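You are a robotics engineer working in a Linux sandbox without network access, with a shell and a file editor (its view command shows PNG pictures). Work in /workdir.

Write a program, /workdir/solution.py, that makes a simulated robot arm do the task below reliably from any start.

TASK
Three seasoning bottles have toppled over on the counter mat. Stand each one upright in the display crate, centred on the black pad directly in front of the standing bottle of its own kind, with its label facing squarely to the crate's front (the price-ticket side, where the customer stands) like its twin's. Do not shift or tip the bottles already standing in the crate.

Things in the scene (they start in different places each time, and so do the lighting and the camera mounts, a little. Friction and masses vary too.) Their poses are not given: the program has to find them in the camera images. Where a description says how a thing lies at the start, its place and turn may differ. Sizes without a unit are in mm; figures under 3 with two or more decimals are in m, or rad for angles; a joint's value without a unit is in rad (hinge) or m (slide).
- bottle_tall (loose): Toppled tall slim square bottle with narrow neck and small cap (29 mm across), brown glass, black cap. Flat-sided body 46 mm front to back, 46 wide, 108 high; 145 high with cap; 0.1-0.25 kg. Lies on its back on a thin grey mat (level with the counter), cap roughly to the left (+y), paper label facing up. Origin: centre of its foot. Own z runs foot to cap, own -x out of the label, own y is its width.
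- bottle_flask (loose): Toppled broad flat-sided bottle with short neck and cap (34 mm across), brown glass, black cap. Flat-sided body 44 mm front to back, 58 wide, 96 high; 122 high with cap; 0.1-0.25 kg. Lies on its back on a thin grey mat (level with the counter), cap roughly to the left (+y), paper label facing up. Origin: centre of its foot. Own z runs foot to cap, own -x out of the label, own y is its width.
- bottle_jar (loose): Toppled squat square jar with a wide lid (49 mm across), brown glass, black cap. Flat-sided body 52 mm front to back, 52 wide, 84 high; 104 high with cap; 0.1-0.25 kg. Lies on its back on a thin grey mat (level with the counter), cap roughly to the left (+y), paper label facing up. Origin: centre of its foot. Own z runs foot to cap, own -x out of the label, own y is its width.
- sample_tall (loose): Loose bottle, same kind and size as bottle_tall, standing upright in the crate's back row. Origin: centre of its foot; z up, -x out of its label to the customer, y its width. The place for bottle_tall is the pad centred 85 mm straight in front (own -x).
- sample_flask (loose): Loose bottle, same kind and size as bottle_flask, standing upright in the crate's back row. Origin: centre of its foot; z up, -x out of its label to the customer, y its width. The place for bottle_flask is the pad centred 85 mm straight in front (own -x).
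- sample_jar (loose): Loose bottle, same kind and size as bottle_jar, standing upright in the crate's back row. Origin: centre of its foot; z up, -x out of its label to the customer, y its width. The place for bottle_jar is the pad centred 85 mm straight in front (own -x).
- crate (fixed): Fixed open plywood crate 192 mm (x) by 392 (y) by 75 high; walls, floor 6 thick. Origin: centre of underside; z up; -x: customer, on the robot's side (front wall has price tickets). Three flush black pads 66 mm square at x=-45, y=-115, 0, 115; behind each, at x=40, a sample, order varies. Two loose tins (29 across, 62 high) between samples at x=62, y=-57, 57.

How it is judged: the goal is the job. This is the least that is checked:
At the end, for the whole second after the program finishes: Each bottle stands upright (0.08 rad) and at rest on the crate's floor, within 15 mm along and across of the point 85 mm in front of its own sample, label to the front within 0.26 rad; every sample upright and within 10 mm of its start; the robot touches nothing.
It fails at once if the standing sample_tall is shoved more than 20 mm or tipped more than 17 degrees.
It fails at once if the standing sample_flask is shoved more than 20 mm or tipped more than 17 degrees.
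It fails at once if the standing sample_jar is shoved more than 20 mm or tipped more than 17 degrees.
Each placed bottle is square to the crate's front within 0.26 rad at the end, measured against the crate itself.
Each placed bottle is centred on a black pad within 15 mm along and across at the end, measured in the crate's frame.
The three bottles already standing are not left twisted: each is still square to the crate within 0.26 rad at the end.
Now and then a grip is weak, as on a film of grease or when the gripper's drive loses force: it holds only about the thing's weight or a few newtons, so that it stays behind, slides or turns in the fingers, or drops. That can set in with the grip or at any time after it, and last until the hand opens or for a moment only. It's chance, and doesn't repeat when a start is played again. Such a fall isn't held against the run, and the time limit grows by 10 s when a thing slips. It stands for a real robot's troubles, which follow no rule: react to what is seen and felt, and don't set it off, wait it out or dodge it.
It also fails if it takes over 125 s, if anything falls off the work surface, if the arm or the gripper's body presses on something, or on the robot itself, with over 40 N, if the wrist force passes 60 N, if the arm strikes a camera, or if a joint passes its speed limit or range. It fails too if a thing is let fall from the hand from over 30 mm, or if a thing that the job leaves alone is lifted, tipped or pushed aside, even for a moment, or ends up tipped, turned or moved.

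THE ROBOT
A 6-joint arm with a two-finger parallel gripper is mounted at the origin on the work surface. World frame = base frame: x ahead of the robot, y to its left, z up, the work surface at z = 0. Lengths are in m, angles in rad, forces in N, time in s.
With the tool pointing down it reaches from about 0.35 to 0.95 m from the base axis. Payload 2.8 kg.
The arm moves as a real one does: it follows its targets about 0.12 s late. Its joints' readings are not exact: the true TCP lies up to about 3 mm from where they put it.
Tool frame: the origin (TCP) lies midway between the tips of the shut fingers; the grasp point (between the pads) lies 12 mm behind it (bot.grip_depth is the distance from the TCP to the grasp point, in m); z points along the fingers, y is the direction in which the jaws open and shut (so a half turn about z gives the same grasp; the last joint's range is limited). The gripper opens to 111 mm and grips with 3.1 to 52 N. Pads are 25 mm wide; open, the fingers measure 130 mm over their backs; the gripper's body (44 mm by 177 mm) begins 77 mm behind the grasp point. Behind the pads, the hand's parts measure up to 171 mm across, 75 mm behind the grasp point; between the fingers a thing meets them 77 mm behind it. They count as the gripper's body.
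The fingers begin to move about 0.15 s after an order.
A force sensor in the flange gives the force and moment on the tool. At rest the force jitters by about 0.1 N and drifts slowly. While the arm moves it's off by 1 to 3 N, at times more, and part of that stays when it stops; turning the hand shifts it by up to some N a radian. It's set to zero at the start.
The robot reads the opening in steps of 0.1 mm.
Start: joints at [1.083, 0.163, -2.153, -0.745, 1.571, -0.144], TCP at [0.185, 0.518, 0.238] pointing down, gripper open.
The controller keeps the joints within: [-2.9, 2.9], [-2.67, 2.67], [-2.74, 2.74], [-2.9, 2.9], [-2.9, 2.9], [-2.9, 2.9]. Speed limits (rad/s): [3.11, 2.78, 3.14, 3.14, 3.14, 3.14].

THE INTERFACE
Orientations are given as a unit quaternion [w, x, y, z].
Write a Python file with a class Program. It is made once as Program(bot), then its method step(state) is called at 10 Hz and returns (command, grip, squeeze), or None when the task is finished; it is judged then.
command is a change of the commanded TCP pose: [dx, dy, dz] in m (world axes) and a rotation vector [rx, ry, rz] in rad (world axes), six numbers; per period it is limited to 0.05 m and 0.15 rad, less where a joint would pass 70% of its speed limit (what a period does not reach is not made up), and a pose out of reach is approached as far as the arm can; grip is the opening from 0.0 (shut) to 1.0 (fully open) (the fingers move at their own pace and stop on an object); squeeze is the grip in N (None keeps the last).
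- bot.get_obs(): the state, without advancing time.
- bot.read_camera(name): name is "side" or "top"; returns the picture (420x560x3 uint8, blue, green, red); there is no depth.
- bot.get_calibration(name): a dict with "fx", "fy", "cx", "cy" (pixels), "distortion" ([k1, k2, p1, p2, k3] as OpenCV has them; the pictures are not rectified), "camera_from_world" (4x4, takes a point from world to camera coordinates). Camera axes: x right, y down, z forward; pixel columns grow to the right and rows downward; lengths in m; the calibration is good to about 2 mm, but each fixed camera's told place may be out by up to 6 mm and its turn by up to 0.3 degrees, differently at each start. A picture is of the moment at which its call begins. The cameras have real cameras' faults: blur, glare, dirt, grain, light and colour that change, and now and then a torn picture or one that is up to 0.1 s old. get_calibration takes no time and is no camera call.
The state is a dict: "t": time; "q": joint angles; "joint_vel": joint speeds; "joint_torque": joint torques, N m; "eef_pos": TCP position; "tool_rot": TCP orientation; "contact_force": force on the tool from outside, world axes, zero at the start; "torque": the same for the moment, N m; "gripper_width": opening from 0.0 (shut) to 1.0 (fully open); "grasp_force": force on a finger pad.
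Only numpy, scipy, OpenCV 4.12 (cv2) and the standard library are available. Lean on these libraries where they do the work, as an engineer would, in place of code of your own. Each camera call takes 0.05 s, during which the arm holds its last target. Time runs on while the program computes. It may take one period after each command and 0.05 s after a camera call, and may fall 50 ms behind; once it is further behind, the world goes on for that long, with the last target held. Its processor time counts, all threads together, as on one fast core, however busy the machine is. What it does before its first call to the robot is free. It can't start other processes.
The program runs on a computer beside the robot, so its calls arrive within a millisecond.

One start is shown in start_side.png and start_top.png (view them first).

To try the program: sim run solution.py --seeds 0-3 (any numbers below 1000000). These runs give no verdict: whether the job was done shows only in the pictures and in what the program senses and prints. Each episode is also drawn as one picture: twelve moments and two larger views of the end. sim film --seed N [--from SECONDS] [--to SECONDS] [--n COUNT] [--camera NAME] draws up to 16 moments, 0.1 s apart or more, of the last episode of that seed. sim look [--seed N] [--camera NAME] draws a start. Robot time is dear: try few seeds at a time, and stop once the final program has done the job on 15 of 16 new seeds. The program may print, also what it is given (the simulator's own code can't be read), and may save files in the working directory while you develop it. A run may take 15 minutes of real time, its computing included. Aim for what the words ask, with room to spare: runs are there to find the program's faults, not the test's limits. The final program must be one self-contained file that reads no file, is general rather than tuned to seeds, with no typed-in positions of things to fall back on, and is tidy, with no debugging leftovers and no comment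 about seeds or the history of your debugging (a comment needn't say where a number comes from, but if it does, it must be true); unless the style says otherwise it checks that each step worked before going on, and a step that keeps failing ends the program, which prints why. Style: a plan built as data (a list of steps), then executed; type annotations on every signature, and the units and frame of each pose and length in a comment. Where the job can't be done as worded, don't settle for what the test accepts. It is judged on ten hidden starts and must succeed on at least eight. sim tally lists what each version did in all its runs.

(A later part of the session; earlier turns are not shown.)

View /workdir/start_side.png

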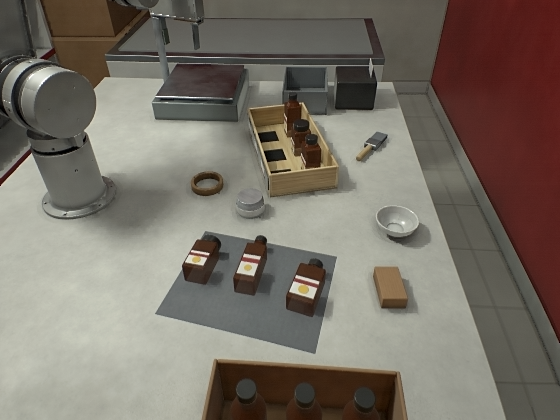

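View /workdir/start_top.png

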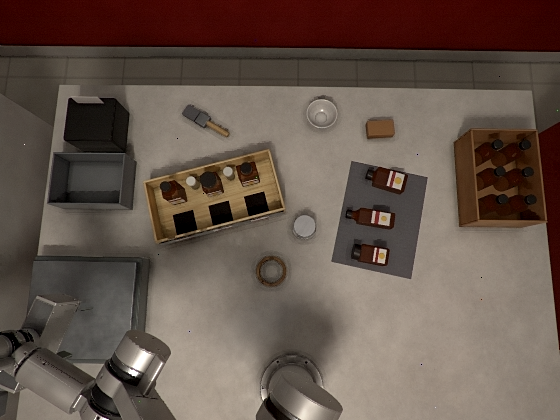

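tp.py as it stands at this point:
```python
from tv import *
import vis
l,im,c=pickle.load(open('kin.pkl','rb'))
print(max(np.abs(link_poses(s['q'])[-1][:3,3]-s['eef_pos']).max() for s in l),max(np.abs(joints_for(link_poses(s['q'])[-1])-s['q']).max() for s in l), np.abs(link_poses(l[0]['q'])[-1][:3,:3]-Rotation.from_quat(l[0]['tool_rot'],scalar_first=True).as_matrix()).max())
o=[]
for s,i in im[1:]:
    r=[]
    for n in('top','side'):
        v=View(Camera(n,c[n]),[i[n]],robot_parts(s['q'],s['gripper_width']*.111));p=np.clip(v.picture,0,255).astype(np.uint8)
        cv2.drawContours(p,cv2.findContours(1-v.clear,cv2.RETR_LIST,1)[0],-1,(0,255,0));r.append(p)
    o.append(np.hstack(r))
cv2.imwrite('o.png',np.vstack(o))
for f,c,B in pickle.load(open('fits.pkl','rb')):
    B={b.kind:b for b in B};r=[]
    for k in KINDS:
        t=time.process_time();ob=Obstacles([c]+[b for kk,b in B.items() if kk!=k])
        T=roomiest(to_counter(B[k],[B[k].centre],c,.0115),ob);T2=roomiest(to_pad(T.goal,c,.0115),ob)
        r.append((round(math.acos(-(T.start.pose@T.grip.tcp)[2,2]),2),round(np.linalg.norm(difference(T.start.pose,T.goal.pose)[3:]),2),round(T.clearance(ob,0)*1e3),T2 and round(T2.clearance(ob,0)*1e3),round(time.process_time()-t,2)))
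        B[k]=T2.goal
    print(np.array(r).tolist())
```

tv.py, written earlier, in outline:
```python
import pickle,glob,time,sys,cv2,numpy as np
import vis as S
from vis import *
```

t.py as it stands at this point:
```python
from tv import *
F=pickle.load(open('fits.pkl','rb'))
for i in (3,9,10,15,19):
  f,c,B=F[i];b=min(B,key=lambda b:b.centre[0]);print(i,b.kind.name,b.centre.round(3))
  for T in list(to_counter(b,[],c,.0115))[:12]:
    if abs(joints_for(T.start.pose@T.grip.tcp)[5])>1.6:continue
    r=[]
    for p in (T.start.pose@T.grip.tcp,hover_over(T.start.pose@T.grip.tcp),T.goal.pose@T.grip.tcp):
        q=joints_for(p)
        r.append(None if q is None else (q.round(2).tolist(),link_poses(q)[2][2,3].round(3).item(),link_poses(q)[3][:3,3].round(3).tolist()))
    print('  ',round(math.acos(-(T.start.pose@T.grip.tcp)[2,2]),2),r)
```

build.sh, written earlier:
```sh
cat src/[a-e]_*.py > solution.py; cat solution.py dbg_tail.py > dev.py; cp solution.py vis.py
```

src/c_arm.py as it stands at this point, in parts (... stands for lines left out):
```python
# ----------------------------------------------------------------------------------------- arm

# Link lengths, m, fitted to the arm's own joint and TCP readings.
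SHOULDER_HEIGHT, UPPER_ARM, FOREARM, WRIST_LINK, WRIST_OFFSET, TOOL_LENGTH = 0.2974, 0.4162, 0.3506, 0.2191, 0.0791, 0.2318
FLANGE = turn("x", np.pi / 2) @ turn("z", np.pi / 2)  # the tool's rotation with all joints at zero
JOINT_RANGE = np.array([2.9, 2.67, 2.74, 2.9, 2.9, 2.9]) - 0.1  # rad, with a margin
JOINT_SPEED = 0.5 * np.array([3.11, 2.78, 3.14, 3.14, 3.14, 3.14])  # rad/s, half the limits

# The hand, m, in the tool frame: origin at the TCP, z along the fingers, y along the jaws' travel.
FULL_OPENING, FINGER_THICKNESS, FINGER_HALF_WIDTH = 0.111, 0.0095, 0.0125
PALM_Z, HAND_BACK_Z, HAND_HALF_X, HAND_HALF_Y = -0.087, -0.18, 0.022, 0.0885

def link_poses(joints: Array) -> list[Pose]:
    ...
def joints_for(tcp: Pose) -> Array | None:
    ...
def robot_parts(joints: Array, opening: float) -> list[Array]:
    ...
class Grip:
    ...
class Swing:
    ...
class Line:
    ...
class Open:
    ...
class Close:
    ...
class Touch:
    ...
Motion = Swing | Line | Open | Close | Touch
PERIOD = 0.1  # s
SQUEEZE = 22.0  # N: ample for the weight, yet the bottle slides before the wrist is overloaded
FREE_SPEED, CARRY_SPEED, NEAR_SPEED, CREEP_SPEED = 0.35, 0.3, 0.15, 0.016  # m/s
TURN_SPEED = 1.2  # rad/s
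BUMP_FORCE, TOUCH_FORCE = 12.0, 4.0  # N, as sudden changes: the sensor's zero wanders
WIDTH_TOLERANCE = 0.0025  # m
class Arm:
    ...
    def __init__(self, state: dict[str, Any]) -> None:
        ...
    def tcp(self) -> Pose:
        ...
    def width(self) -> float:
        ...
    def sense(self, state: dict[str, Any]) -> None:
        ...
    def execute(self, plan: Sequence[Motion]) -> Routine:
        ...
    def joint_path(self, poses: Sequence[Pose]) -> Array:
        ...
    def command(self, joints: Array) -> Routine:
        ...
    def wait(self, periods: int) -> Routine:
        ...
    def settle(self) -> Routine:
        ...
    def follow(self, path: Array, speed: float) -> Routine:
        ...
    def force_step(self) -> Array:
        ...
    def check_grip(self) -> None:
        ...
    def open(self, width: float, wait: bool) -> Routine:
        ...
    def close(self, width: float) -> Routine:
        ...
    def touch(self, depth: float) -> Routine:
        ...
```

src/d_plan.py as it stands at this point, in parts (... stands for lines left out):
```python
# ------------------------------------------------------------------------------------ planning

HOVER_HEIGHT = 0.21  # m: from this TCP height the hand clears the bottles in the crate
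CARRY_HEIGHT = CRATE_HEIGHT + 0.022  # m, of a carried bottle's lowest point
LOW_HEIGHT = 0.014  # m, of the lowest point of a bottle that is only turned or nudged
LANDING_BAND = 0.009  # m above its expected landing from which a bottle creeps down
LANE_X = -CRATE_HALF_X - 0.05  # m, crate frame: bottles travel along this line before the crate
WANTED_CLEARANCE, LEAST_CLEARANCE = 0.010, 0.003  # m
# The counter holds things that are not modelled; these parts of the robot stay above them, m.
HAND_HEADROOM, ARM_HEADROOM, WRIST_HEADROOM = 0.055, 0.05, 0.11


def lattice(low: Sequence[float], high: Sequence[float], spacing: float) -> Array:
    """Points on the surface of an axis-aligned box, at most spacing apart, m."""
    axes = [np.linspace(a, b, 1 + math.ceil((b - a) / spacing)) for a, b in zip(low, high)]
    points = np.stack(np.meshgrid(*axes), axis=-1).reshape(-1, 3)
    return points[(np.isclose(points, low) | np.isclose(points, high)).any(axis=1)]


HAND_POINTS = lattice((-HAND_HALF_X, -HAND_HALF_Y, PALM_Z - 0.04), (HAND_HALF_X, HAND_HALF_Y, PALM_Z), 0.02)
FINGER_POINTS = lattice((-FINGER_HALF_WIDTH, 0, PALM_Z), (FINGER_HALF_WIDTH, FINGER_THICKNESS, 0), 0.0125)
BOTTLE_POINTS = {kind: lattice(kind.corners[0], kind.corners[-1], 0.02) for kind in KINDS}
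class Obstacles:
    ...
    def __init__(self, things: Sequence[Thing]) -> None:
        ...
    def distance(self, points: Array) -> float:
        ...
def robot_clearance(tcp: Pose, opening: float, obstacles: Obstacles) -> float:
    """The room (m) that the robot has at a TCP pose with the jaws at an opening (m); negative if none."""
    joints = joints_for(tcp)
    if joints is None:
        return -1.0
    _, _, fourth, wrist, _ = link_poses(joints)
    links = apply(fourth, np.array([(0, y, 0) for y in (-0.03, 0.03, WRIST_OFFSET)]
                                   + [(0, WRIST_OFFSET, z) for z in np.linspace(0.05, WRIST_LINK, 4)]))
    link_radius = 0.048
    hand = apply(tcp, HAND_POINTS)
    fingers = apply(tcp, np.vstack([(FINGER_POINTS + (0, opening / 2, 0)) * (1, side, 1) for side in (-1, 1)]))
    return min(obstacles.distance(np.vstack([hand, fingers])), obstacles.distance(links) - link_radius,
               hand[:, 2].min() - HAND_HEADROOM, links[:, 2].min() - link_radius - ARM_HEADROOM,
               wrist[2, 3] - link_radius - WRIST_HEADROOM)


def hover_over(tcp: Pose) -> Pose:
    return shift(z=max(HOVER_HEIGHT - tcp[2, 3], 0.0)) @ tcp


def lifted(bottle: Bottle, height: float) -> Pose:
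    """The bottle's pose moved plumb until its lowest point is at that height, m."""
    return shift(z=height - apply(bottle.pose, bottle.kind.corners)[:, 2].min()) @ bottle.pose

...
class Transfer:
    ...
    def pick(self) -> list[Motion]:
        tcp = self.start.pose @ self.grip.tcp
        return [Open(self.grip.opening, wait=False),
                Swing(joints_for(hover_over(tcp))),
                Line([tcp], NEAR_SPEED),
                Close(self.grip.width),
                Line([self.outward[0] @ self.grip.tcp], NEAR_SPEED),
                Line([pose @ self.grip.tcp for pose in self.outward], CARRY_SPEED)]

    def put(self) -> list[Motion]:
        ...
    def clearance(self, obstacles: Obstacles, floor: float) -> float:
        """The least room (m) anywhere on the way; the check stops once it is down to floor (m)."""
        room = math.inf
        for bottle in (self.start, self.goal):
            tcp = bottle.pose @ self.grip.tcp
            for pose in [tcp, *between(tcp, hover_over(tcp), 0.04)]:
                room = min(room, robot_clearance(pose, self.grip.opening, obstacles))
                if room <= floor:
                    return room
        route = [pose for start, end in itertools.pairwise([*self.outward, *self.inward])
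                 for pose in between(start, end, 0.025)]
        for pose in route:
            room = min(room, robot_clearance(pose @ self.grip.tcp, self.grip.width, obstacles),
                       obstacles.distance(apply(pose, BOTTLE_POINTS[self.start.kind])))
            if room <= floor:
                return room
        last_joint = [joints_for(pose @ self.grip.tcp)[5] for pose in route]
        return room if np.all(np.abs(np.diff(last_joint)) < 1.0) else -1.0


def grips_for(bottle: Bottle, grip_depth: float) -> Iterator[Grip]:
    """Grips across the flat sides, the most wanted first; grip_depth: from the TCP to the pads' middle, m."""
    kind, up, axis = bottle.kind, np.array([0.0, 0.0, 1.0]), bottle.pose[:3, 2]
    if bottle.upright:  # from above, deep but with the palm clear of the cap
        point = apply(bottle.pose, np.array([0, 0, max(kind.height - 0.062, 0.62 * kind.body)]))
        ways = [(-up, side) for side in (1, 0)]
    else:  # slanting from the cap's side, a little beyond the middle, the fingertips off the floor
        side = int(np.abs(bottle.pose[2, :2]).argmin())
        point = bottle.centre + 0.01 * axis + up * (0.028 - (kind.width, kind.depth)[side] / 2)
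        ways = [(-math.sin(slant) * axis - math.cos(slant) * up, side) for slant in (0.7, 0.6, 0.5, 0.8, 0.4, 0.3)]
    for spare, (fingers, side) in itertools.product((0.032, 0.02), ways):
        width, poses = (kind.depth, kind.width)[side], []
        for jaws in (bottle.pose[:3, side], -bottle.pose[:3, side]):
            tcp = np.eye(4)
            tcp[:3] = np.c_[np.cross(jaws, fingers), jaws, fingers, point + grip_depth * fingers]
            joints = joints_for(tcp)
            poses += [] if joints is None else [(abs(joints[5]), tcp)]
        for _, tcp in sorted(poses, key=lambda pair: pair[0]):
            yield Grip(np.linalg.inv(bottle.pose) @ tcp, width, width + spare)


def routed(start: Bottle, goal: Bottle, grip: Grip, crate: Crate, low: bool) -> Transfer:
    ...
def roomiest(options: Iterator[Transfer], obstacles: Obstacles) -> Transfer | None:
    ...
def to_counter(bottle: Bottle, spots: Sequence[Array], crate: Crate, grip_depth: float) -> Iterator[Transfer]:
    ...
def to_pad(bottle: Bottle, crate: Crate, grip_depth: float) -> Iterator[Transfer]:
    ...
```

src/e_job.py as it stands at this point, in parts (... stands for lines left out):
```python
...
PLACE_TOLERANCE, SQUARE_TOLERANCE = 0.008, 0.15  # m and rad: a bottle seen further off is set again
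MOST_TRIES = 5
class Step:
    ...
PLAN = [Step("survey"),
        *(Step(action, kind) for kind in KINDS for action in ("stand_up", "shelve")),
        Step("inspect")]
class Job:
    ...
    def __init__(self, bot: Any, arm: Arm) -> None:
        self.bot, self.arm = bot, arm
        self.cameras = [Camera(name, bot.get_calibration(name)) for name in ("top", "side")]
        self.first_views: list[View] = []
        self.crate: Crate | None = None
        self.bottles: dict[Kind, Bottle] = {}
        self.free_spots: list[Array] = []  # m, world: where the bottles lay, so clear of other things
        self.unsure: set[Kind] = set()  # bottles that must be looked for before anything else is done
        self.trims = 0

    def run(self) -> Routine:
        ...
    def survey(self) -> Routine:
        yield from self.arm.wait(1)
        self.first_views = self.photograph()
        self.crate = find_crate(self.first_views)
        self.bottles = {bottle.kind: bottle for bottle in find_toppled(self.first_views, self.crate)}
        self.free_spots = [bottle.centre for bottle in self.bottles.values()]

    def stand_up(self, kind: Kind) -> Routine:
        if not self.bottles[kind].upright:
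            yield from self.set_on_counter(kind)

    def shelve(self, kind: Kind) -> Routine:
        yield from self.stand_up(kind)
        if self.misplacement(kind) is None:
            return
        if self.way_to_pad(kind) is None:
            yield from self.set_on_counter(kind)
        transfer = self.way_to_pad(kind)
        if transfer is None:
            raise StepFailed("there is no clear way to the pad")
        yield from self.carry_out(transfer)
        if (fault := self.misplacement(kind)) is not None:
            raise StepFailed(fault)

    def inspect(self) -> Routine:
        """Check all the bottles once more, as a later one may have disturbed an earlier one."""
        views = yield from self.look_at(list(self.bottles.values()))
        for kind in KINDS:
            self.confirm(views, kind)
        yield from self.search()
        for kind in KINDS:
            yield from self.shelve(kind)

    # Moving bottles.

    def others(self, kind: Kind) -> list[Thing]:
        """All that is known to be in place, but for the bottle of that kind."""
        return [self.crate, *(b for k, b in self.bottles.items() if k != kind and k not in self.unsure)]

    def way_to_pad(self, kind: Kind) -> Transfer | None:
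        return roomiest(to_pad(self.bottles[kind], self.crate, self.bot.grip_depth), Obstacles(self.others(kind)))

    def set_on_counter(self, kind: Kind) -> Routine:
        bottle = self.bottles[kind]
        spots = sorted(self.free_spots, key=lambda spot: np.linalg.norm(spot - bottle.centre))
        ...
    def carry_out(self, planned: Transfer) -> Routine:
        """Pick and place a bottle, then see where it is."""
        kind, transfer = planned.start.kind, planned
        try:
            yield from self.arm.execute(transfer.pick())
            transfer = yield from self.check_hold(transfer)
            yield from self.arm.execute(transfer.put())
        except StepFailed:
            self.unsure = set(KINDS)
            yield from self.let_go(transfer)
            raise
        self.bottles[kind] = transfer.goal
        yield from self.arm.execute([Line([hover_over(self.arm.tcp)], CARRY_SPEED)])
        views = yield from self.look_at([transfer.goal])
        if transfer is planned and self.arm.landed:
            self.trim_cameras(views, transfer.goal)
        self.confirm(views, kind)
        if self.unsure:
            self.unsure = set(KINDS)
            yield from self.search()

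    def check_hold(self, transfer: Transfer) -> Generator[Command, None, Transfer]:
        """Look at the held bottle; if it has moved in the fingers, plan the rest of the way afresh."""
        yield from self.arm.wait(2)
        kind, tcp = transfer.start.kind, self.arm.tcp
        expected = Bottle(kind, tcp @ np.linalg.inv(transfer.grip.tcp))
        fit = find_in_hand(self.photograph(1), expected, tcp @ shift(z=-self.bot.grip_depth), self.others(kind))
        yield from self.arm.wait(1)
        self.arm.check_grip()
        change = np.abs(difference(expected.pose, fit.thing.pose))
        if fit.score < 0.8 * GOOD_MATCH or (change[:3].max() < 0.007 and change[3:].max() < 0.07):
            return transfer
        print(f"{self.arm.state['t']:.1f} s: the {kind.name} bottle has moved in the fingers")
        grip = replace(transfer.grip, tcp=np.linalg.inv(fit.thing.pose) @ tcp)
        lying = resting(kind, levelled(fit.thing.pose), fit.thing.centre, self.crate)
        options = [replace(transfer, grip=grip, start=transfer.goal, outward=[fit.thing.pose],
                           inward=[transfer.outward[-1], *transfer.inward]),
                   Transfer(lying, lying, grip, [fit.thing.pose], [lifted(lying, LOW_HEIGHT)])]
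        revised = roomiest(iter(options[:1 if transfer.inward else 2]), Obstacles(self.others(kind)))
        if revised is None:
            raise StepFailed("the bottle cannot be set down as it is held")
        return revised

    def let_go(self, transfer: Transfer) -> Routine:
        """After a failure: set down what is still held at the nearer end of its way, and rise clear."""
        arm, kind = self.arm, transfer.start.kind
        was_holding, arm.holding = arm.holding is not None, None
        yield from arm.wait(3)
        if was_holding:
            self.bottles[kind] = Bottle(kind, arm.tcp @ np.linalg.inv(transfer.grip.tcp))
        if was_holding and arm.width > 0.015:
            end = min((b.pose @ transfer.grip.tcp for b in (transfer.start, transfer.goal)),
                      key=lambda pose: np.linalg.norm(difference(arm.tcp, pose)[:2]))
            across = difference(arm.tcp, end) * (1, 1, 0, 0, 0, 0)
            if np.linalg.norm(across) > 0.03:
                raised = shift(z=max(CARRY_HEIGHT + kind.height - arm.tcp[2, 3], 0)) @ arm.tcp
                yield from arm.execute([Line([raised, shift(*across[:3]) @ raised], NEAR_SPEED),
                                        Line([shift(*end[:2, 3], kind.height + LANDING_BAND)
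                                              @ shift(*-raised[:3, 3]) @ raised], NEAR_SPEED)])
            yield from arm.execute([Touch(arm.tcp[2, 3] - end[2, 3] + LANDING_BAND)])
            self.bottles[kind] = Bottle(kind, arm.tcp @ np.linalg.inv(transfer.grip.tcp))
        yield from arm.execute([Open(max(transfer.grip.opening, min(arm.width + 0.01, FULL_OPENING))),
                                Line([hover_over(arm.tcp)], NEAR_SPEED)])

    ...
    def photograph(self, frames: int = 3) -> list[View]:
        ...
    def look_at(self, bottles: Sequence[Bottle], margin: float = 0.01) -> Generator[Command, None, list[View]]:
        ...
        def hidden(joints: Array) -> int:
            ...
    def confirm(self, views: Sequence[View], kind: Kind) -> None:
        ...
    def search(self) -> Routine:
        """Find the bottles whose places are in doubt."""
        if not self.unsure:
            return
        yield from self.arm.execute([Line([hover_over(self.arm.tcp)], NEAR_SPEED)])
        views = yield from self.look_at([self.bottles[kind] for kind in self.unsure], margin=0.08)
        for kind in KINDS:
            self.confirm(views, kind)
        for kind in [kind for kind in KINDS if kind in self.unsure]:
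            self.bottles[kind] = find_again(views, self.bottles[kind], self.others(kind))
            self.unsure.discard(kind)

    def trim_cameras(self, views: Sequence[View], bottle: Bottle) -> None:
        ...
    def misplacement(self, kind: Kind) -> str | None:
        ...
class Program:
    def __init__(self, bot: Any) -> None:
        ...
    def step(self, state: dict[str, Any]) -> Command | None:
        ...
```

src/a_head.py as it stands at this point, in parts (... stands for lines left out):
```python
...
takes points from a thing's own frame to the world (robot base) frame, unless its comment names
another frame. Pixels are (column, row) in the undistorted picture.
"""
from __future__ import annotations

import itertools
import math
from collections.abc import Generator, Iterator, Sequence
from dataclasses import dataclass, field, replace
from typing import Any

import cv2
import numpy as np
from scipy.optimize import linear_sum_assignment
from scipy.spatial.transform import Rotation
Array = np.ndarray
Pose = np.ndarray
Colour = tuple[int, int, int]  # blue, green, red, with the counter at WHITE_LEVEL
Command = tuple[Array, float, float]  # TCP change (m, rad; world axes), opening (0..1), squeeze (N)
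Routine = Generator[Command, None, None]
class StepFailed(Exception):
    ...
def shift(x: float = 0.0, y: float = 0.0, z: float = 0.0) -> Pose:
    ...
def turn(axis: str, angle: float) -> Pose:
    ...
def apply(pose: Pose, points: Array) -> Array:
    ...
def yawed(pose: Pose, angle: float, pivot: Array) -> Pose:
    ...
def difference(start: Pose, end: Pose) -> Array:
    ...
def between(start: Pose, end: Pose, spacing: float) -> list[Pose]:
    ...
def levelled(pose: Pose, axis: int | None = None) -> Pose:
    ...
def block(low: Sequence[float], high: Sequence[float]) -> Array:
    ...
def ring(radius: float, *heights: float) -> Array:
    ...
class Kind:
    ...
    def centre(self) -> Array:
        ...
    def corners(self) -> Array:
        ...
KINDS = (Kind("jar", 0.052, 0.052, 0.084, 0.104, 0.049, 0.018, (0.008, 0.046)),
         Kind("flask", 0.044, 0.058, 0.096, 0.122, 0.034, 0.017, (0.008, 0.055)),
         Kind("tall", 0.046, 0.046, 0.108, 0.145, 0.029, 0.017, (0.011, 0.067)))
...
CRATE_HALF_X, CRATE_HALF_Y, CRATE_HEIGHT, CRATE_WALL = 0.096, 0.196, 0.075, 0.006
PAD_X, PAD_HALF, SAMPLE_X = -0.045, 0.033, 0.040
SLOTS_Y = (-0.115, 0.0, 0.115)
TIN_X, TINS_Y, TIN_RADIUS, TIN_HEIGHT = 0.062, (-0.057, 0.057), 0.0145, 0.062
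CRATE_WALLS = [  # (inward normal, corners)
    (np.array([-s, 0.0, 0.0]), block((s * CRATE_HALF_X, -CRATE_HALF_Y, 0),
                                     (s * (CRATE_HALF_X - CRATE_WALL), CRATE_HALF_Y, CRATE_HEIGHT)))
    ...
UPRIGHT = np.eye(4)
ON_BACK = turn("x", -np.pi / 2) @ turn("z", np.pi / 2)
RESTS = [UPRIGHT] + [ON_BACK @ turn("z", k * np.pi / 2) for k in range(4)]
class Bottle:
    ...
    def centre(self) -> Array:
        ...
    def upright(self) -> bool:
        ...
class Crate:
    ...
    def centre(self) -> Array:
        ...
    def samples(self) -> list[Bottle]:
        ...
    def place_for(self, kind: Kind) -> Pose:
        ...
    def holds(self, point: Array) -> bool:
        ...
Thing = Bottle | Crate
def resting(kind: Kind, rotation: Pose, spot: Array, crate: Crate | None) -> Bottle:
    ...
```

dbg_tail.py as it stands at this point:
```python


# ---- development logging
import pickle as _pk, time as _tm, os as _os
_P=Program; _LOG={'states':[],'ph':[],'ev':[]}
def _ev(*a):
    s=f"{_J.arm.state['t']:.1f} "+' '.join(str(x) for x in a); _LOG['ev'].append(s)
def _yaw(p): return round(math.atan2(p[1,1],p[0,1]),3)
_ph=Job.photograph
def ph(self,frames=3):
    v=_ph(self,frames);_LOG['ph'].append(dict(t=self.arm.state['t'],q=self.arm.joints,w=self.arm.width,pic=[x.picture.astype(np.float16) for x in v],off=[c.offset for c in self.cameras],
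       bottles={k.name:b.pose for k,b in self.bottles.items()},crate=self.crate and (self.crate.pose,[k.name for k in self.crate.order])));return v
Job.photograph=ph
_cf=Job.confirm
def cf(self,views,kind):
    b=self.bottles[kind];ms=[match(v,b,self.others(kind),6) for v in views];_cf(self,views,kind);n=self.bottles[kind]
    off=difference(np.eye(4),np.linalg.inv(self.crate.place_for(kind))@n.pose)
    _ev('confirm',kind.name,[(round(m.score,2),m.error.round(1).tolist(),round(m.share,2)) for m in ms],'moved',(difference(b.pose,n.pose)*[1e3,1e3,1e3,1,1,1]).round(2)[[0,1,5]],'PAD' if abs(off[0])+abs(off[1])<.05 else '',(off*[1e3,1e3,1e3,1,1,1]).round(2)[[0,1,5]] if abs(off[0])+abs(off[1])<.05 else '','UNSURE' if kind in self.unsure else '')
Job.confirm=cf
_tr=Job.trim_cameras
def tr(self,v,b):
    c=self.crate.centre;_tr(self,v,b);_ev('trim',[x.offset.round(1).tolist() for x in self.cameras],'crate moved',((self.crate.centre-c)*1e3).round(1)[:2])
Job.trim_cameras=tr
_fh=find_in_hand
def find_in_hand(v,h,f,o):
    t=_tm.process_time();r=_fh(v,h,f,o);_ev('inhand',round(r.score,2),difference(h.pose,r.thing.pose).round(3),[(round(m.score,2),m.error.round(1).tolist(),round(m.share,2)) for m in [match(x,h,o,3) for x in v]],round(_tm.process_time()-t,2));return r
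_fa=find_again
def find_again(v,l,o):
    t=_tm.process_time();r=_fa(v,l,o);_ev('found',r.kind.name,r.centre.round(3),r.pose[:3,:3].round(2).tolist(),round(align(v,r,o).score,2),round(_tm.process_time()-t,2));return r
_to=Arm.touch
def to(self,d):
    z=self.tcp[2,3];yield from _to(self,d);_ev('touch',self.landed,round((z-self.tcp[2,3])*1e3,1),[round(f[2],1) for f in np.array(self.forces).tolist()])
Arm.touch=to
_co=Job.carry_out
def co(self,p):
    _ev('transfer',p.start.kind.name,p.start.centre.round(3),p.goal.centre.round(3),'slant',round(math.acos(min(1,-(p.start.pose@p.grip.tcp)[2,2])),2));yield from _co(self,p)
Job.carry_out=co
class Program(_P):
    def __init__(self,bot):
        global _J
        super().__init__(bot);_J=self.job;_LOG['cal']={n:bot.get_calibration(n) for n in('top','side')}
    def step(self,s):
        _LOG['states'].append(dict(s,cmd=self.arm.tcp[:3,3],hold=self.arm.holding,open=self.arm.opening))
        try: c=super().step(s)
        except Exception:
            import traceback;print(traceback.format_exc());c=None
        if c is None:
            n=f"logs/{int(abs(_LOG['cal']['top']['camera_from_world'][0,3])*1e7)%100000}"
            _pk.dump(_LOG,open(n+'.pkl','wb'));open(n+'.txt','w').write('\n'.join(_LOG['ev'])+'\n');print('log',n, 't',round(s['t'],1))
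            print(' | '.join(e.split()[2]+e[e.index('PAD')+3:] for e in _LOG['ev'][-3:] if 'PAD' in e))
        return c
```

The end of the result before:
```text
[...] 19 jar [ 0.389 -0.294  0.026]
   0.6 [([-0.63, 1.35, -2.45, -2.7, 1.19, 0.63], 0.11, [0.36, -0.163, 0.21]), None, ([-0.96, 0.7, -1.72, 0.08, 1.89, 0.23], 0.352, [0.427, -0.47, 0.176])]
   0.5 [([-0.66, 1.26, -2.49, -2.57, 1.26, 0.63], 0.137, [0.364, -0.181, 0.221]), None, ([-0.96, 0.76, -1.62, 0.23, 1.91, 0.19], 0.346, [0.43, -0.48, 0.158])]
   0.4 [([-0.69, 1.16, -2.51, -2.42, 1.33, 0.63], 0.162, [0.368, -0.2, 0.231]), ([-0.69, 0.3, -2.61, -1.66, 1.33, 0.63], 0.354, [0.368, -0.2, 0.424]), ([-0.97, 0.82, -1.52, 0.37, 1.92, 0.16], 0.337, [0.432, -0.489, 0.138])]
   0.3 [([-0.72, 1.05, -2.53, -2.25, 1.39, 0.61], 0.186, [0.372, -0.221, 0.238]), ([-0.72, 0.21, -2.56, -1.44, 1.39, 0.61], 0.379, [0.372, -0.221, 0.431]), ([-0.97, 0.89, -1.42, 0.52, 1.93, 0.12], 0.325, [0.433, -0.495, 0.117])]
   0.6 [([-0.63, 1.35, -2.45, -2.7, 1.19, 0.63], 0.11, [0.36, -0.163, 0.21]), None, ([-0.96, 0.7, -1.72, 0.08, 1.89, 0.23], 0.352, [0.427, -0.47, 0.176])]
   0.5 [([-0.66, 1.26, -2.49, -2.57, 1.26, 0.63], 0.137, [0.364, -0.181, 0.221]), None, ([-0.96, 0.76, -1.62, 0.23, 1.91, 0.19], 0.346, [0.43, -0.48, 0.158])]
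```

```bash
cd /workdir; export OMP_NUM_THREADS=1 OPENBLAS_NUM_THREADS=1; python3 - <<'E'
import re
s=open('src/c_arm.py').read()
s=s.replace("JOINT_RANGE = np.array([2.9, 2.67, 2.74, 2.9, 2.9, 2.9]) - 0.1  # rad, with a margin","# rad: within the controller's range; joint 4 by more, which keeps the wrist off the upper arm.\nJOINT_RANGE = np.array([2.8, 2.6, 2.7, 2.65, 2.8, 2.8])")
open('src/c_arm.py','w').write(s)
s=open('src/d_plan.py').read()
s=s.replace("    link_radius = 0.048\n","").replace("wrist[2, 3] - link_radius - WRIST_HEADROOM","wrist[2, 3] - WRIST_RADIUS - WRIST_HEADROOM").replace("link_radius","LINK_RADIUS").replace("= 0.055, 0.05, 0.11","= 0.055, 0.05, 0.105").replace("(0.7, 0.6, 0.5, 0.8, 0.4, 0.3)","(0.7, 0.6, 0.5, 0.45, 0.8, 0.4, 0.3)")
s=s.replace("\n\n\ndef lattice","\nLINK_RADIUS, WRIST_RADIUS = 0.048, 0.037  # m, of the housings of joint 4 and joint 6\n\n\ndef lattice")
open('src/d_plan.py','w').write(s)
E
sh build.sh; python3 tp.py; cat > t.py <<'E'
from tv import *
c=Crate(shift(.58,.22)@turn('z',.2),KINDS)
for k in KINDS[::2]:
 for x in (.33,.36,.40,.70):
  for y in (-.15,-.23,-.33):
    r=[]
    for yaw in(-.35,0,.2,.35):
        b=resting(k,turn('z',yaw)@ON_BACK,np.array([x,y,0]),c);ob=Obstacles([c])
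        T=roomiest(to_counter(b,[],c,.0115),ob);T2=T and roomiest(to_pad(T.goal,c,.0115),ob)
        r.append(T and (round(math.acos(-(T.start.pose@T.grip.tcp)[2,2]),2),round(float(np.linalg.norm(difference(T.start.pose,T.goal.pose)[3:])),2),round(T.clearance(ob,0)*1e3),T2 and round(T2.clearance(ob,0)*1e3)))
    print(k.name,x,y,r)
E
python3 t.py
```

```text
0.0001232076709812291 8.881784197001252e-16 3.3306690738754696e-16
[[0.7, 1.57, 17.0, 22.0, 0.04], [0.6, 1.57, 23.0, 20.0, 0.04], [0.7, 1.57, 17.0, 22.0, 0.03]]
[[0.7, 1.57, 17.0, 22.0, 0.03], [0.7, 1.57, 17.0, 22.0, 0.05], [0.7, 1.57, 17.0, 22.0, 0.04]]
[[0.7, 1.57, 17.0, 22.0, 0.03], [0.7, 1.57, 17.0, 21.0, 0.03], [0.7, 1.57, 17.0, 22.0, 0.03]]
[[0.6, 1.57, 21.0, 22.0, 0.04], [0.5, 1.57, 20.0, 20.0, 0.03], [0.7, 1.57, 14.0, 22.0, 0.03]]
[[0.7, 1.57, 17.0, 22.0, 0.03], [0.7, 1.57, 17.0, 20.0, 0.03], [0.7, 1.57, 17.0, 22.0, 0.03]]
jar 0.33 -0.15 [None, None, None, None]
jar 0.33 -0.23 [None, None, None, None]
jar 0.33 -0.33 [(0.7, 1.57, 17, 22), (0.5, 1.57, 14, 22), None, None]
jar 0.36 -0.15 [(0.7, 2.11, 17, None), None, None, None]
jar 0.36 -0.23 [(0.7, 1.57, 17, 22), None, None, None]
jar 0.36 -0.33 [(0.7, 1.57, 17, 22), (0.6, 1.57, 21, 22), (0.5, 1.57, 14, 22), (0.45, 1.63, 6, 22)]
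jar 0.4 -0.15 [(0.7, 1.57, 17, 22), None, None, None]
jar 0.4 -0.23 [(0.7, 1.57, 17, 22), (0.7, 1.57, 17, 22), (0.5, 1.57, 14, 22), None]
jar 0.4 -0.33 [(0.7, 1.57, 17, 22), (0.6, 1.57, 21, 22), (0.5, 1.57, 14, 22), (0.5, 1.57, 14, 22)]
jar 0.7 -0.15 [(0.7, 1.57, 17, 22), (0.7, 1.57, 17, 22), (0.7, 1.57, 17, 22), (0.7, 1.57, 17, 22)]
jar 0.7 -0.23 [(0.7, 1.57, 17, 22), (0.7, 1.57, 17, 22), (0.7, 1.57, 17, 22), (0.6, 1.57, 21, 22)]
jar 0.7 -0.33 [(0.7, 1.57, 17, 22), (0.7, 1.57, 17, 22), (0.6, 1.63, 21, 22), (0.6, 1.63, 18, 22)]
tall 0.33 -0.15 [None, None, None, None]
tall 0.33 -0.23 [None, None, None, None]
tall 0.33 -0.33 [(0.7, 1.57, 17, 22), (0.5, 1.57, 26, 22), None, None]
tall 0.36 -0.15 [(0.7, 2.56, 17, None), None, None, None]
tall 0.36 -0.23 [(0.7, 1.57, 17, 22), None, None, None]
tall 0.36 -0.33 [(0.7, 1.57, 17, 22), (0.6, 1.57, 23, 22), (0.5, 1.57, 26, 22), (0.45, 1.57, 18, None)]
tall 0.4 -0.15 [(0.7, 1.57, 17, 22), (0.4, 2.56, 8, 22), None, None]
tall 0.4 -0.23 [(0.7, 1.57, 17, 22), (0.7, 1.57, 17, 22), (0.5, 1.57, 26, 22), None]
tall 0.4 -0.33 [(0.7, 1.57, 17, 22), (0.6, 1.57, 23, 22), (0.5, 1.57, 26, 22), (0.5, 1.57, 26, 22)]
tall 0.7 -0.15 [(0.7, 1.57, 17, 22), (0.7, 1.57, 17, 22), (0.7, 1.57, 17, 22), (0.7, 1.57, 17, 22)]
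tall 0.7 -0.23 [(0.7, 1.57, 17, 22), (0.7, 1.57, 17, 22), (0.7, 1.57, 17, 22), (0.6, 1.57, 23, 22)]
tall 0.7 -0.33 [(0.7, 1.57, 17, 22), (0.7, 1.57, 17, 22), (0.6, 1.63, 23, 22), (0.6, 1.63, 18, 22)]
Traceback (most recent call last):
  File "/workdir/tp.py", line 17, in <module>
    T=roomiest(to_counter(B[k],[B[k].centre],c,.0115),ob);T2=roomiest(to_pad(T.goal,c,.0115),ob)
                                                                             ^^^^^^
AttributeError: 'NoneType' object has no attribute 'goal'
```

```bash
cd /workdir; export OMP_NUM_THREADS=1 OPENBLAS_NUM_THREADS=1; python3 - <<'E'
s=open('src/d_plan.py').read()
def rep(a,b):
    global s
    assert a in s,a
    s=s.replace(a,b)
rep('''def hover_over(tcp: Pose) -> Pose:
    return shift(z=max(HOVER_HEIGHT - tcp[2, 3], 0.0)) @ tcp
''','''def way_up(tcp: Pose) -> list[Pose]:
    """TCP poses from a grip to the hover: plumb until off the bottle, then outwards if the arm is cramped."""
    rise = max(HOVER_HEIGHT - tcp[2, 3], 0.0)
    wrist = (tcp[:3, 3] - TOOL_LENGTH * tcp[:3, 2])[:2]
    outwards = wrist * max(EASY_RADIUS / np.linalg.norm(wrist) - 1, 0.0)
    plumb = 0.09 if tcp[2, 3] > 0.03 else 0.055  # off a standing or a lying bottle
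    return [shift(z=min(plumb, rise)) @ tcp, shift(*outwards, rise) @ tcp]


def along(poses: Sequence[Pose], spacing: float) -> list[Pose]:
    """Poses about spacing (m) apart on the straight way through the given ones."""
    return [poses[0], *(pose for start, end in itertools.pairwise(poses) for pose in between(start, end, spacing))]
''')
rep('''        return [Open(self.grip.opening, wait=False),
                Swing(joints_for(hover_over(tcp))),
                Line([tcp], NEAR_SPEED),''','''        above, hover = way_up(tcp)
        return [Open(self.grip.opening, wait=False),
                Swing(joints_for(hover)),
                Line([above, tcp], NEAR_SPEED),''')
rep("[tcp, *between(tcp, hover_over(tcp), 0.04)]","along([tcp, *way_up(tcp)], 0.03)")
rep('''[pose for start, end in itertools.pairwise([*self.outward, *self.inward])
                 for pose in between(start, end, 0.025)]''','along([*self.outward, *self.inward], 0.025)')
rep("LANE_X = -CRATE_HALF_X - 0.05  # m, crate frame: bottles travel along this line before the crate","LANES_X = (-0.145, -0.125, -0.11)  # m, crate frame: lines along its front on which bottles travel\nEASY_RADIUS = 0.45  # m from the base axis: with the wrist this far out, the elbow has room at any height")
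a=s.index('def grips_for');
s=s[:a]+'''def grips_for(bottle: Bottle, slants: Sequence[float], grip_depth: float) -> list[Grip]:
    """Grips across the flat sides, the most wanted first.

    slants: rad from plumb, leaning to the cap's side, for a lying bottle.
    grip_depth: m from the TCP to the middle of the pads.
    """
    kind, up, axis = bottle.kind, np.array([0.0, 0.0, 1.0]), bottle.pose[:3, 2]
    if bottle.upright:  # from above, deep but with the palm clear of the cap
        point = apply(bottle.pose, np.array([0, 0, max(kind.height - 0.062, 0.62 * kind.body)]))
        ways = [(-up, side) for side in (1, 0)]
    else:  # a little beyond the middle, the fingertips off the floor
        side = int(np.abs(bottle.pose[2, :2]).argmin())
        point = bottle.centre + 0.008 * axis + up * (0.028 - (kind.width, kind.depth)[side] / 2)
        ways = [(-math.sin(slant) * axis - math.cos(slant) * up, side) for slant in slants]
    grips = []
    for spare, (fingers, side), sign in itertools.product((0.032, 0.02), ways, (1, -1)):
        width, jaws, tcp = (kind.depth, kind.width)[side], sign * bottle.pose[:3, side], np.eye(4)
        tcp[:3] = np.c_[np.cross(jaws, fingers), jaws, fingers, point + grip_depth * fingers]
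        if (joints := joints_for(tcp)) is not None:
            grips.append((abs(joints[5]) > np.pi / 2, Grip(np.linalg.inv(bottle.pose) @ tcp, width, width + spare)))
    return [grip for _, grip in sorted(grips, key=lambda pair: pair[0])]


def low_route(start: Bottle, goal: Bottle, grip: Grip, floor: float) -> Transfer:
    """Turn or nudge a bottle just above the floor (m), the TCP at one height."""
    pivot = grip.tcp[:3, 3]
    reach = max(apply(pose, pivot)[2] - apply(pose, start.kind.corners)[:, 2].min()
                for pose in along([start.pose, goal.pose], 0.01))
    height = floor + LOW_HEIGHT + reach
    return Transfer(start, goal, grip, [shift(z=height - apply(b.pose, pivot)[2]) @ b.pose for b in (start, goal)], [])


def high_routes(start: Bottle, goal: Bottle, grip: Grip, crate: Crate) -> Iterator[Transfer]:
    """Carry a bottle above the crate's rim, entering over its front; or else above the bottles in it."""
    swing_room = 0.04 * (start.upright != goal.upright)  # m, for the foot to swing down
    first, last = lifted(start, CARRY_HEIGHT + swing_room), lifted(goal, CARRY_HEIGHT)
    if crate.holds(goal.centre) and not crate.holds(start.centre):
        start_y, goal_y = apply(np.linalg.inv(crate.pose), np.array([start.centre, goal.centre]))[:, 1]
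        for x in LANES_X:
            lane = [crate.pose @ shift(x, y, CARRY_HEIGHT) for y in (np.clip(start_y, -CRATE_HALF_Y, CRATE_HALF_Y), goal_y)]
            yield Transfer(start, goal, grip, [first, *lane], [last])
    else:
        yield Transfer(start, goal, grip, [first, last], [])
    yield Transfer(start, goal, grip, [shift(z=0.08) @ first, shift(z=0.08) @ last], [])


def roomiest(options: Iterable[Transfer], obstacles: Obstacles) -> Transfer | None:
    """The first option with room to spare, or else the one with the most room, if that will do."""
    best, most = None, LEAST_CLEARANCE
    for option in options:
        room = option.clearance(obstacles, most)
        if room >= WANTED_CLEARANCE:
            return option
        if room > most + 0.001:
            best, most = option, room
    return best


@dataclass(frozen=True)
class Planner:
    """Plans transfers for one bottle among the other things."""
    crate: Crate
    obstacles: Obstacles
    spots: Sequence[Array]  # m, world: places on the counter that are clear of unmodelled things
    grip_depth: float  # m from the TCP to the middle of the pads

    def usable_grips(self, bottle: Bottle, slants: Sequence[float]) -> list[Grip]:
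        """The grips (slants in rad) that the hand can get to."""
        return [grip for grip in grips_for(bottle, slants, self.grip_depth)
                if Transfer(bottle, bottle, grip, [bottle.pose], []).clearance(self.obstacles, LEAST_CLEARANCE)
                > LEAST_CLEARANCE]

    def stand(self, bottle: Bottle, in_place: bool = False) -> Transfer | None:
        """Stand the bottle on the counter: where it lies or, unless in_place, on a clear spot."""
        grips = self.usable_grips(bottle, (0.7, 0.6, 0.5, 0.45, 0.8))[:8]
        rotations = [turn("z", yaw) @ levelled(bottle.pose, 2) for yaw in (0, 0.8, -0.8, 1.6, -1.6, 2.4, -2.4)]

        def options() -> Iterator[Transfer]:
            if not bottle.upright and not self.crate.holds(bottle.centre):
                for grip in grips:
                    under_hand = apply(bottle.pose, grip.tcp[:3, 3] * (0, 0, 1))
                    if any(np.linalg.norm((spot - under_hand)[:2]) < 0.07 for spot in self.spots):
                        yield low_route(bottle, resting(bottle.kind, rotations[0], under_hand, None), grip, 0.0)
            for spot, rotation, grip in itertools.product([] if in_place else self.spots, rotations, grips):
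                goal = resting(bottle.kind, rotation, spot, None)
                if bottle.upright or apply(goal.pose, grip.tcp[:3, 3] - grip.tcp[:3, 2])[1] < spot[1] + 0.5:
                    yield from high_routes(bottle, goal, grip, self.crate)

        return roomiest(options(), self.obstacles)

    def lay(self, bottle: Bottle) -> Transfer | None:
        """Move a lying bottle to a clear spot, so turned that it can be stood up there."""
        grips = self.usable_grips(bottle, (0.0, 0.3, -0.3, 0.6, -0.6))[:6]
        heading = math.atan2(-bottle.pose[0, 2], bottle.pose[1, 2])

        def options() -> Iterator[Transfer]:
            for spot, yaw in itertools.product(self.spots if grips else [], (-0.1, -0.35)):
                goal = resting(bottle.kind, turn("z", yaw - heading) @ levelled(bottle.pose), spot, None)
                if Obstacles.distance(self.obstacles, apply(goal.pose, BOTTLE_POINTS[bottle.kind])) > WANTED_CLEARANCE \\
                        and self.stand(goal, in_place=True) is not None:
                    for grip in grips:
                        if np.linalg.norm(goal.centre - bottle.centre) < 0.07 and abs(yaw - heading) < 0.7:
                            yield low_route(bottle, goal, grip, 0.0)
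                        yield from high_routes(bottle, goal, grip, self.crate)

        return roomiest(options(), self.obstacles)

    def shelve(self, bottle: Bottle) -> Transfer | None:
        """Bring a standing bottle to its pad, gripped by its sides so that the fingers fit in."""
        goal = Bottle(bottle.kind, self.crate.place_for(bottle.kind))
        grips = [grip for grip in self.usable_grips(bottle, ()) if abs(grip.tcp[1, 1]) > 0.9]
        near = self.crate.holds(bottle.centre) and np.linalg.norm(bottle.centre - goal.centre) < 0.06
        nudges = [low_route(bottle, goal, grip, CRATE_WALL) for grip in grips if near]
        carries = [route for grip in grips for route in high_routes(bottle, goal, grip, self.crate)]
        return roomiest(nudges, self.obstacles) or roomiest(carries, self.obstacles)


'''
s=s.replace("Obstacles.distance(self.obstacles, ","self.obstacles.distance(")
# standing up happens only where the bottle lies on a clear spot; otherwise it is laid on one first
a=s.index('    def stand(');b=s.index('    def lay(')
s=s[:a]+'''    def stand(self, bottle: Bottle) -> Transfer | None:
        """Stand a lying bottle up where it is, if that is on a clear spot with its cap roughly to the left."""
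        if bottle.pose[1, 2] < 0.7 or all(np.linalg.norm((spot - bottle.centre)[:2]) > 0.05 for spot in self.spots):
            return None

        def options() -> Iterator[Transfer]:
            for grip in grips_for(bottle, (0.7, 0.6, 0.5, 0.45), self.grip_depth):
                under_hand = apply(bottle.pose, grip.tcp[:3, 3] * (0, 0, 1))
                yield low_route(bottle, resting(bottle.kind, levelled(bottle.pose, 2), under_hand, None), grip, 0.0)

        return roomiest(options(), self.obstacles)

    def move(self, bottle: Bottle) -> Transfer | None:
        """Move a bottle, lying or standing as it is, to a clear spot from where the job can go on."""
        grips = self.usable_grips(bottle, (0.0, 0.3, -0.3, 0.6, -0.6))[:6]
        if bottle.upright:
            rotations, go_on = [turn("z", yaw) for yaw in (np.pi / 2, 0.0)], self.shelve
        else:
            heading = math.atan2(-bottle.pose[0, 2], bottle.pose[1, 2])
            rotations, go_on = [turn("z", yaw - heading) @ levelled(bottle.pose) for yaw in (-0.1, -0.35)], self.stand

        def options() -> Iterator[Transfer]:
            for spot, rotation in itertools.product(self.spots if grips else [], rotations):
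                goal = resting(bottle.kind, rotation, spot, None)
                room = self.obstacles.distance(apply(goal.pose, BOTTLE_POINTS[bottle.kind]))
                if room > WANTED_CLEARANCE and go_on(goal) is not None:
                    change = difference(bottle.pose, goal.pose)
                    near = np.linalg.norm(goal.centre - bottle.centre) < 0.07 and abs(change[5]) < 0.7
                    for grip in grips:
                        yield from [low_route(bottle, goal, grip, 0.0)] if near else []
                        yield from high_routes(bottle, goal, grip, self.crate)

        return roomiest(options(), self.obstacles)

'''+s[s.index('    def shelve('):]
open('src/d_plan.py','w').write(s)

s=open('src/a_head.py').read()
rep("Generator, Iterator","Generator, Iterable, Iterator");rep("dataclass, field, replace","dataclass, replace")
open('src/a_head.py','w').write(s)

s=open('src/e_job.py').read()
a=s.index("    def stand_up(");b=s.index("    def inspect(")
s=s[:a]+'''    def stand_up(self, kind: Kind) -> Routine:
        if self.bottles[kind].upright:
            return
        yield from self.carry_out(kind, Planner.stand)
        if not self.bottles[kind].upright:
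            raise StepFailed("the bottle has not stayed upright")

    def shelve(self, kind: Kind) -> Routine:
        yield from self.stand_up(kind)
        if self.misplacement(kind) is None:
            return
        yield from self.carry_out(kind, Planner.shelve)
        if (fault := self.misplacement(kind)) is not None:
            raise StepFailed(fault)

'''+s[b:]
a=s.index("    def way_to_pad(");b=s.index("        kind, transfer = planned.start.kind")
s=s[:a]+'''    def planner(self, kind: Kind) -> Planner:
        spots = sorted(self.clear_spots, key=lambda spot: np.linalg.norm(spot - self.bottles[kind].centre))
        return Planner(self.crate, Obstacles(self.others(kind)), spots, self.bot.grip_depth)

    def carry_out(self, kind: Kind, plan: Callable[[Planner, Bottle], Transfer | None]) -> Routine:
        """Make the transfer that plan gives; if it has none, move the bottle to a handier place first."""
        transfer = plan(self.planner(kind), self.bottles[kind])
        if transfer is None:
            detour = self.planner(kind).move(self.bottles[kind])
            if detour is None:
                self.unsure.add(kind)
                raise StepFailed("the bottle cannot be gripped and moved without hitting something")
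            yield from self.transfer(detour)
            transfer = plan(self.planner(kind), self.bottles[kind]) if self.bottles[kind].upright == detour.goal.upright else None
        if transfer is None:
            raise StepFailed("there is still no clear way after moving the bottle")
        yield from self.transfer(transfer)

    def transfer(self, planned: Transfer) -> Routine:
        """Pick and place a bottle, then see where it is."""
'''+s[b:]
rep("self.free_spots: list[Array] = []  # m, world: where the bottles lay, so clear of other things","self.clear_spots: list[Array] = []  # m, world: on the mat, at and just footwards of where the bottles lay")
rep("self.free_spots = [bottle.centre for bottle in self.bottles.values()]","self.clear_spots = [b.centre - back * b.pose[:3, 2] for b in self.bottles.values() for back in (0.0, 0.06)]")
rep("Line([hover_over(self.arm.tcp)], ","Line(way_up(self.arm.tcp), ");rep("Line([hover_over(arm.tcp)], ","Line(way_up(arm.tcp), ")
rep("roomiest(iter(options[:1 if transfer.inward else 2]),","roomiest(options[:1 if transfer.inward else 2],")
open('src/e_job.py','w').write(s)
s=open('src/a_head.py').read();rep("import Generator,","import Callable, Generator,");open('src/a_head.py','w').write(s)
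s=open('dbg_tail.py').read();rep("Job.carry_out","Job.transfer");open('dbg_tail.py','w').write(s)
E
sh build.sh; cat > t.py <<'E'
from tv import *
def sim(c,B,k,spots):
    t=time.process_time();r=[];b=B[k]
    for i in range(5):
        P=Planner(c,Obstacles([c]+[x for kk,x in B.items() if kk!=k]),sorted(spots,key=lambda s:np.linalg.norm(s-b.centre)),.0115)
        T=P.shelve(b) if b.upright else P.stand(b);n='P' if b.upright else 'S'
        if T is None:T=P.move(b);n='M'
        if T is None:r.append('FAIL');break
        r.append(f"{n}{'' if b.upright else round(math.acos(min(1,-(T.start.pose@T.grip.tcp)[2,2])),2)}/{T.clearance(P.obstacles,0)*1e3:.0f}"+('H' if T.outward[-1][2,3]>.17 else ''));b=T.goal
        if n=='P':break
    B[k]=b;return ' '.join(r)+f' ({time.process_time()-t:.1f})'
if __name__=='__main__':
  for f,c,B in pickle.load(open('fits.pkl','rb')):
    spots=[b.centre-x*b.pose[:3,2] for b in B for x in(0,.06)];B={b.kind:b for b in B}
    print([sim(c,B,k,spots) for k in KINDS])
  c=Crate(shift(.52,.2)@turn('z',.05),KINDS)
  for k in KINDS[::2]:
   for x in (.35,.38,.41):
    for y in (-.15,-.23,-.33):
      r=[]
      for yaw in(-.3,0,.15,.3):
        ks=[k]+[q for q in KINDS if q!=k]
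        B={q:resting(q,turn('z',yaw)@ON_BACK,np.array([x+.115*i*np.cos(yaw),y+.115*i*np.sin(yaw)*.5,0]),c) for i,q in enumerate(ks)}
        r.append(sim(c,B,k,[b.centre-x*b.pose[:3,2] for b in B.values() for x in(0,.06)]))
      print(k.name,x,y,r)
E
python3 t.py
```

```text
['S0.7/17 P/22 (0.1)', 'S0.6/23 P/20 (0.1)', 'S0.7/17 P/22 (0.1)']
['S0.7/17 P/22 (0.1)', 'S0.7/17 P/22 (0.1)', 'S0.7/17 P/22 (0.1)']
['S0.7/17 P/22 (0.1)', 'S0.7/17 P/21 (0.1)', 'S0.7/17 P/22 (0.1)']
['S0.6/19 P/22 (0.1)', 'S0.5/18 P/20 (0.1)', 'S0.7/13 P/22 (0.1)']
['S0.7/17 P/22 (0.1)', 'S0.7/17 P/20 (0.1)', 'S0.7/17 P/22 (0.1)']
['S0.7/17 P/22 (0.1)', 'S0.7/17 P/22 (0.1)', 'S0.7/17 P/22 (0.1)']
['S0.7/17 P/22 (0.1)', 'S0.7/17 P/20 (0.1)', 'S0.7/17 P/22 (0.1)']
['S0.7/17 P/22 (0.1)', 'S0.7/17 P/20 (0.1)', 'S0.7/17 P/22 (0.1)']
['S0.7/17 P/22 (0.1)', 'S0.7/17 P/20 (0.1)', 'S0.6/23 P/22 (0.1)']
['S0.7/17 P/22 (0.1)', 'S0.7/17 P/21 (0.1)', 'S0.7/17 P/22 (0.1)']
['S0.5/12 P/22 (0.1)', 'S0.6/23 P/22 (0.1)', 'S0.7/14 P/22 (0.1)']
['S0.7/17 P/22 (0.1)', 'S0.7/17 P/20 (0.1)', 'S0.7/17 P/22 (0.1)']
['S0.7/17 P/22 (0.1)', 'S0.7/17 P/22 (0.1)', 'S0.7/17 P/22 (0.1)']
['S0.7/17 P/22 (0.1)', 'S0.7/17 P/20 (0.1)', 'S0.7/17 P/22 (0.1)']
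['S0.6/19 P/22 (0.1)', 'S0.7/17 P/20 (0.1)', 'S0.5/24 P/22 (0.1)']
['S0.7/17 P/22 (0.1)', 'S0.5/18 P/20 (0.1)', 'S0.6/23 P/22 (0.1)']
['S0.7/17 P/22 (0.1)', 'S0.7/17 P/20 (0.1)', 'S0.7/17 P/22 (0.1)']
['S0.7/17 P/22 (0.1)', 'S0.7/17 P/21 (0.1)', 'S0.7/17 P/22 (0.1)']
['S0.7/17 P/22 (0.1)', 'S0.7/17 P/21 (0.2)', 'S0.7/17 P/22 (0.1)']
['S0.5/12 P/22 (0.1)', 'S0.7/16 P/20 (0.1)', 'S0.7/16 P/22 (0.1)']
jar 0.35 -0.15 ['FAIL (0.1)', 'FAIL (0.2)', 'M0.3/29 S0.7/17 P/22 (0.3)', 'M0.3/23 S0.7/15 P/22 (0.3)']
jar 0.35 -0.23 ['S0.7/17 P/22 (0.1)', 'M0.0/31 S0.7/17 P/22 (0.3)', 'M0.0/30 S0.7/17 P/22 (0.3)', 'M0.0/23 S0.7/15 P/22 (0.3)']
jar 0.35 -0.33 ['S0.7/17 P/22 (0.1)', 'S0.6/19 P/22 (0.1)', 'S0.5/12 P/22 (0.1)', 'M0.0/26 S0.6/19 P/22 (0.3)']
jar 0.38 -0.15 ['S0.7/17 P/22 (0.1)', 'M0.3/30 S0.7/17 P/22 (0.3)', 'M0.3/28 S0.7/17 P/22 (0.3)', 'M0.3/23 S0.7/15 P/22 (0.2)']
jar 0.38 -0.23 ['S0.7/17 P/22 (0.1)', 'S0.7/17 P/22 (0.1)', 'S0.5/12 P/22 (0.1)', 'M0.0/26 S0.7/17 P/22 (0.2)']
jar 0.38 -0.33 ['S0.7/17 P/22 (0.1)', 'S0.6/19 P/22 (0.1)', 'S0.6/12 P/22 (0.1)', 'S0.5/12 P/22 (0.1)']
jar 0.41 -0.15 ['S0.7/17 P/22 (0.1)', 'S0.7/17 P/22 (0.1)', 'S0.7/17 P/22 (0.1)', 'S0.5/12 P/22 (0.1)']
jar 0.41 -0.23 ['S0.7/17 P/22 (0.1)', 'S0.7/17 P/22 (0.1)', 'S0.6/19 P/22 (0.1)', 'S0.5/12 P/22 (0.1)']
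jar 0.41 -0.33 ['S0.7/17 P/22 (0.1)', 'S0.6/19 P/22 (0.1)', 'S0.6/15 P/22 (0.1)', 'S0.5/12 P/22 (0.1)']
tall 0.35 -0.15 ['FAIL (0.1)', 'FAIL (0.2)', 'M0.3/24 S0.7/17 P/22 (0.3)', 'M0.3/11 S0.7/11 P/22 (0.3)']
tall 0.35 -0.23 ['S0.45/16 P/22 (0.2)', 'M0.0/36 S0.7/17 P/22 (0.2)', 'M0.0/30 S0.7/17 P/22 (0.2)', 'M0.0/18 S0.7/16 P/22 (0.2)']
tall 0.35 -0.33 ['S0.7/17 P/22 (0.1)', 'S0.6/22 P/22 (0.1)', 'S0.5/24 P/22 (0.1)', 'S0.45/16 P/22 (0.1)']
tall 0.38 -0.15 ['S0.7/17 P/22 (0.1)', 'M0.3/35 S0.7/17 P/22 (0.2)', 'M0.3/30 S0.7/17 P/22 (0.2)', 'M0.3/18 S0.7/16 P/22 (0.2)']
tall 0.38 -0.23 ['S0.7/17 P/22 (0.1)', 'S0.7/17 P/22 (0.1)', 'S0.5/24 P/22 (0.1)', 'M0.0/31 S0.7/17 P/22 (0.2)']
tall 0.38 -0.33 ['S0.7/17 P/22 (0.1)', 'S0.6/23 P/22 (0.1)', 'S0.6/12 P/22 (0.1)', 'S0.5/24 P/22 (0.1)']
tall 0.41 -0.15 ['S0.7/17 P/22 (0.1)', 'S0.7/17 P/22 (0.1)', 'S0.7/17 P/22 (0.1)', 'M0.0/31 S0.7/17 P/22 (0.2)']
tall 0.41 -0.23 ['S0.7/17 P/22 (0.1)', 'S0.7/17 P/22 (0.1)', 'S0.6/23 P/22 (0.1)', 'S0.5/24 P/22 (0.1)']
tall 0.41 -0.33 ['S0.7/17 P/22 (0.1)', 'S0.6/23 P/22 (0.1)', 'S0.6/15 P/22 (0.1)', 'S0.5/24 P/22 (0.1)']
```

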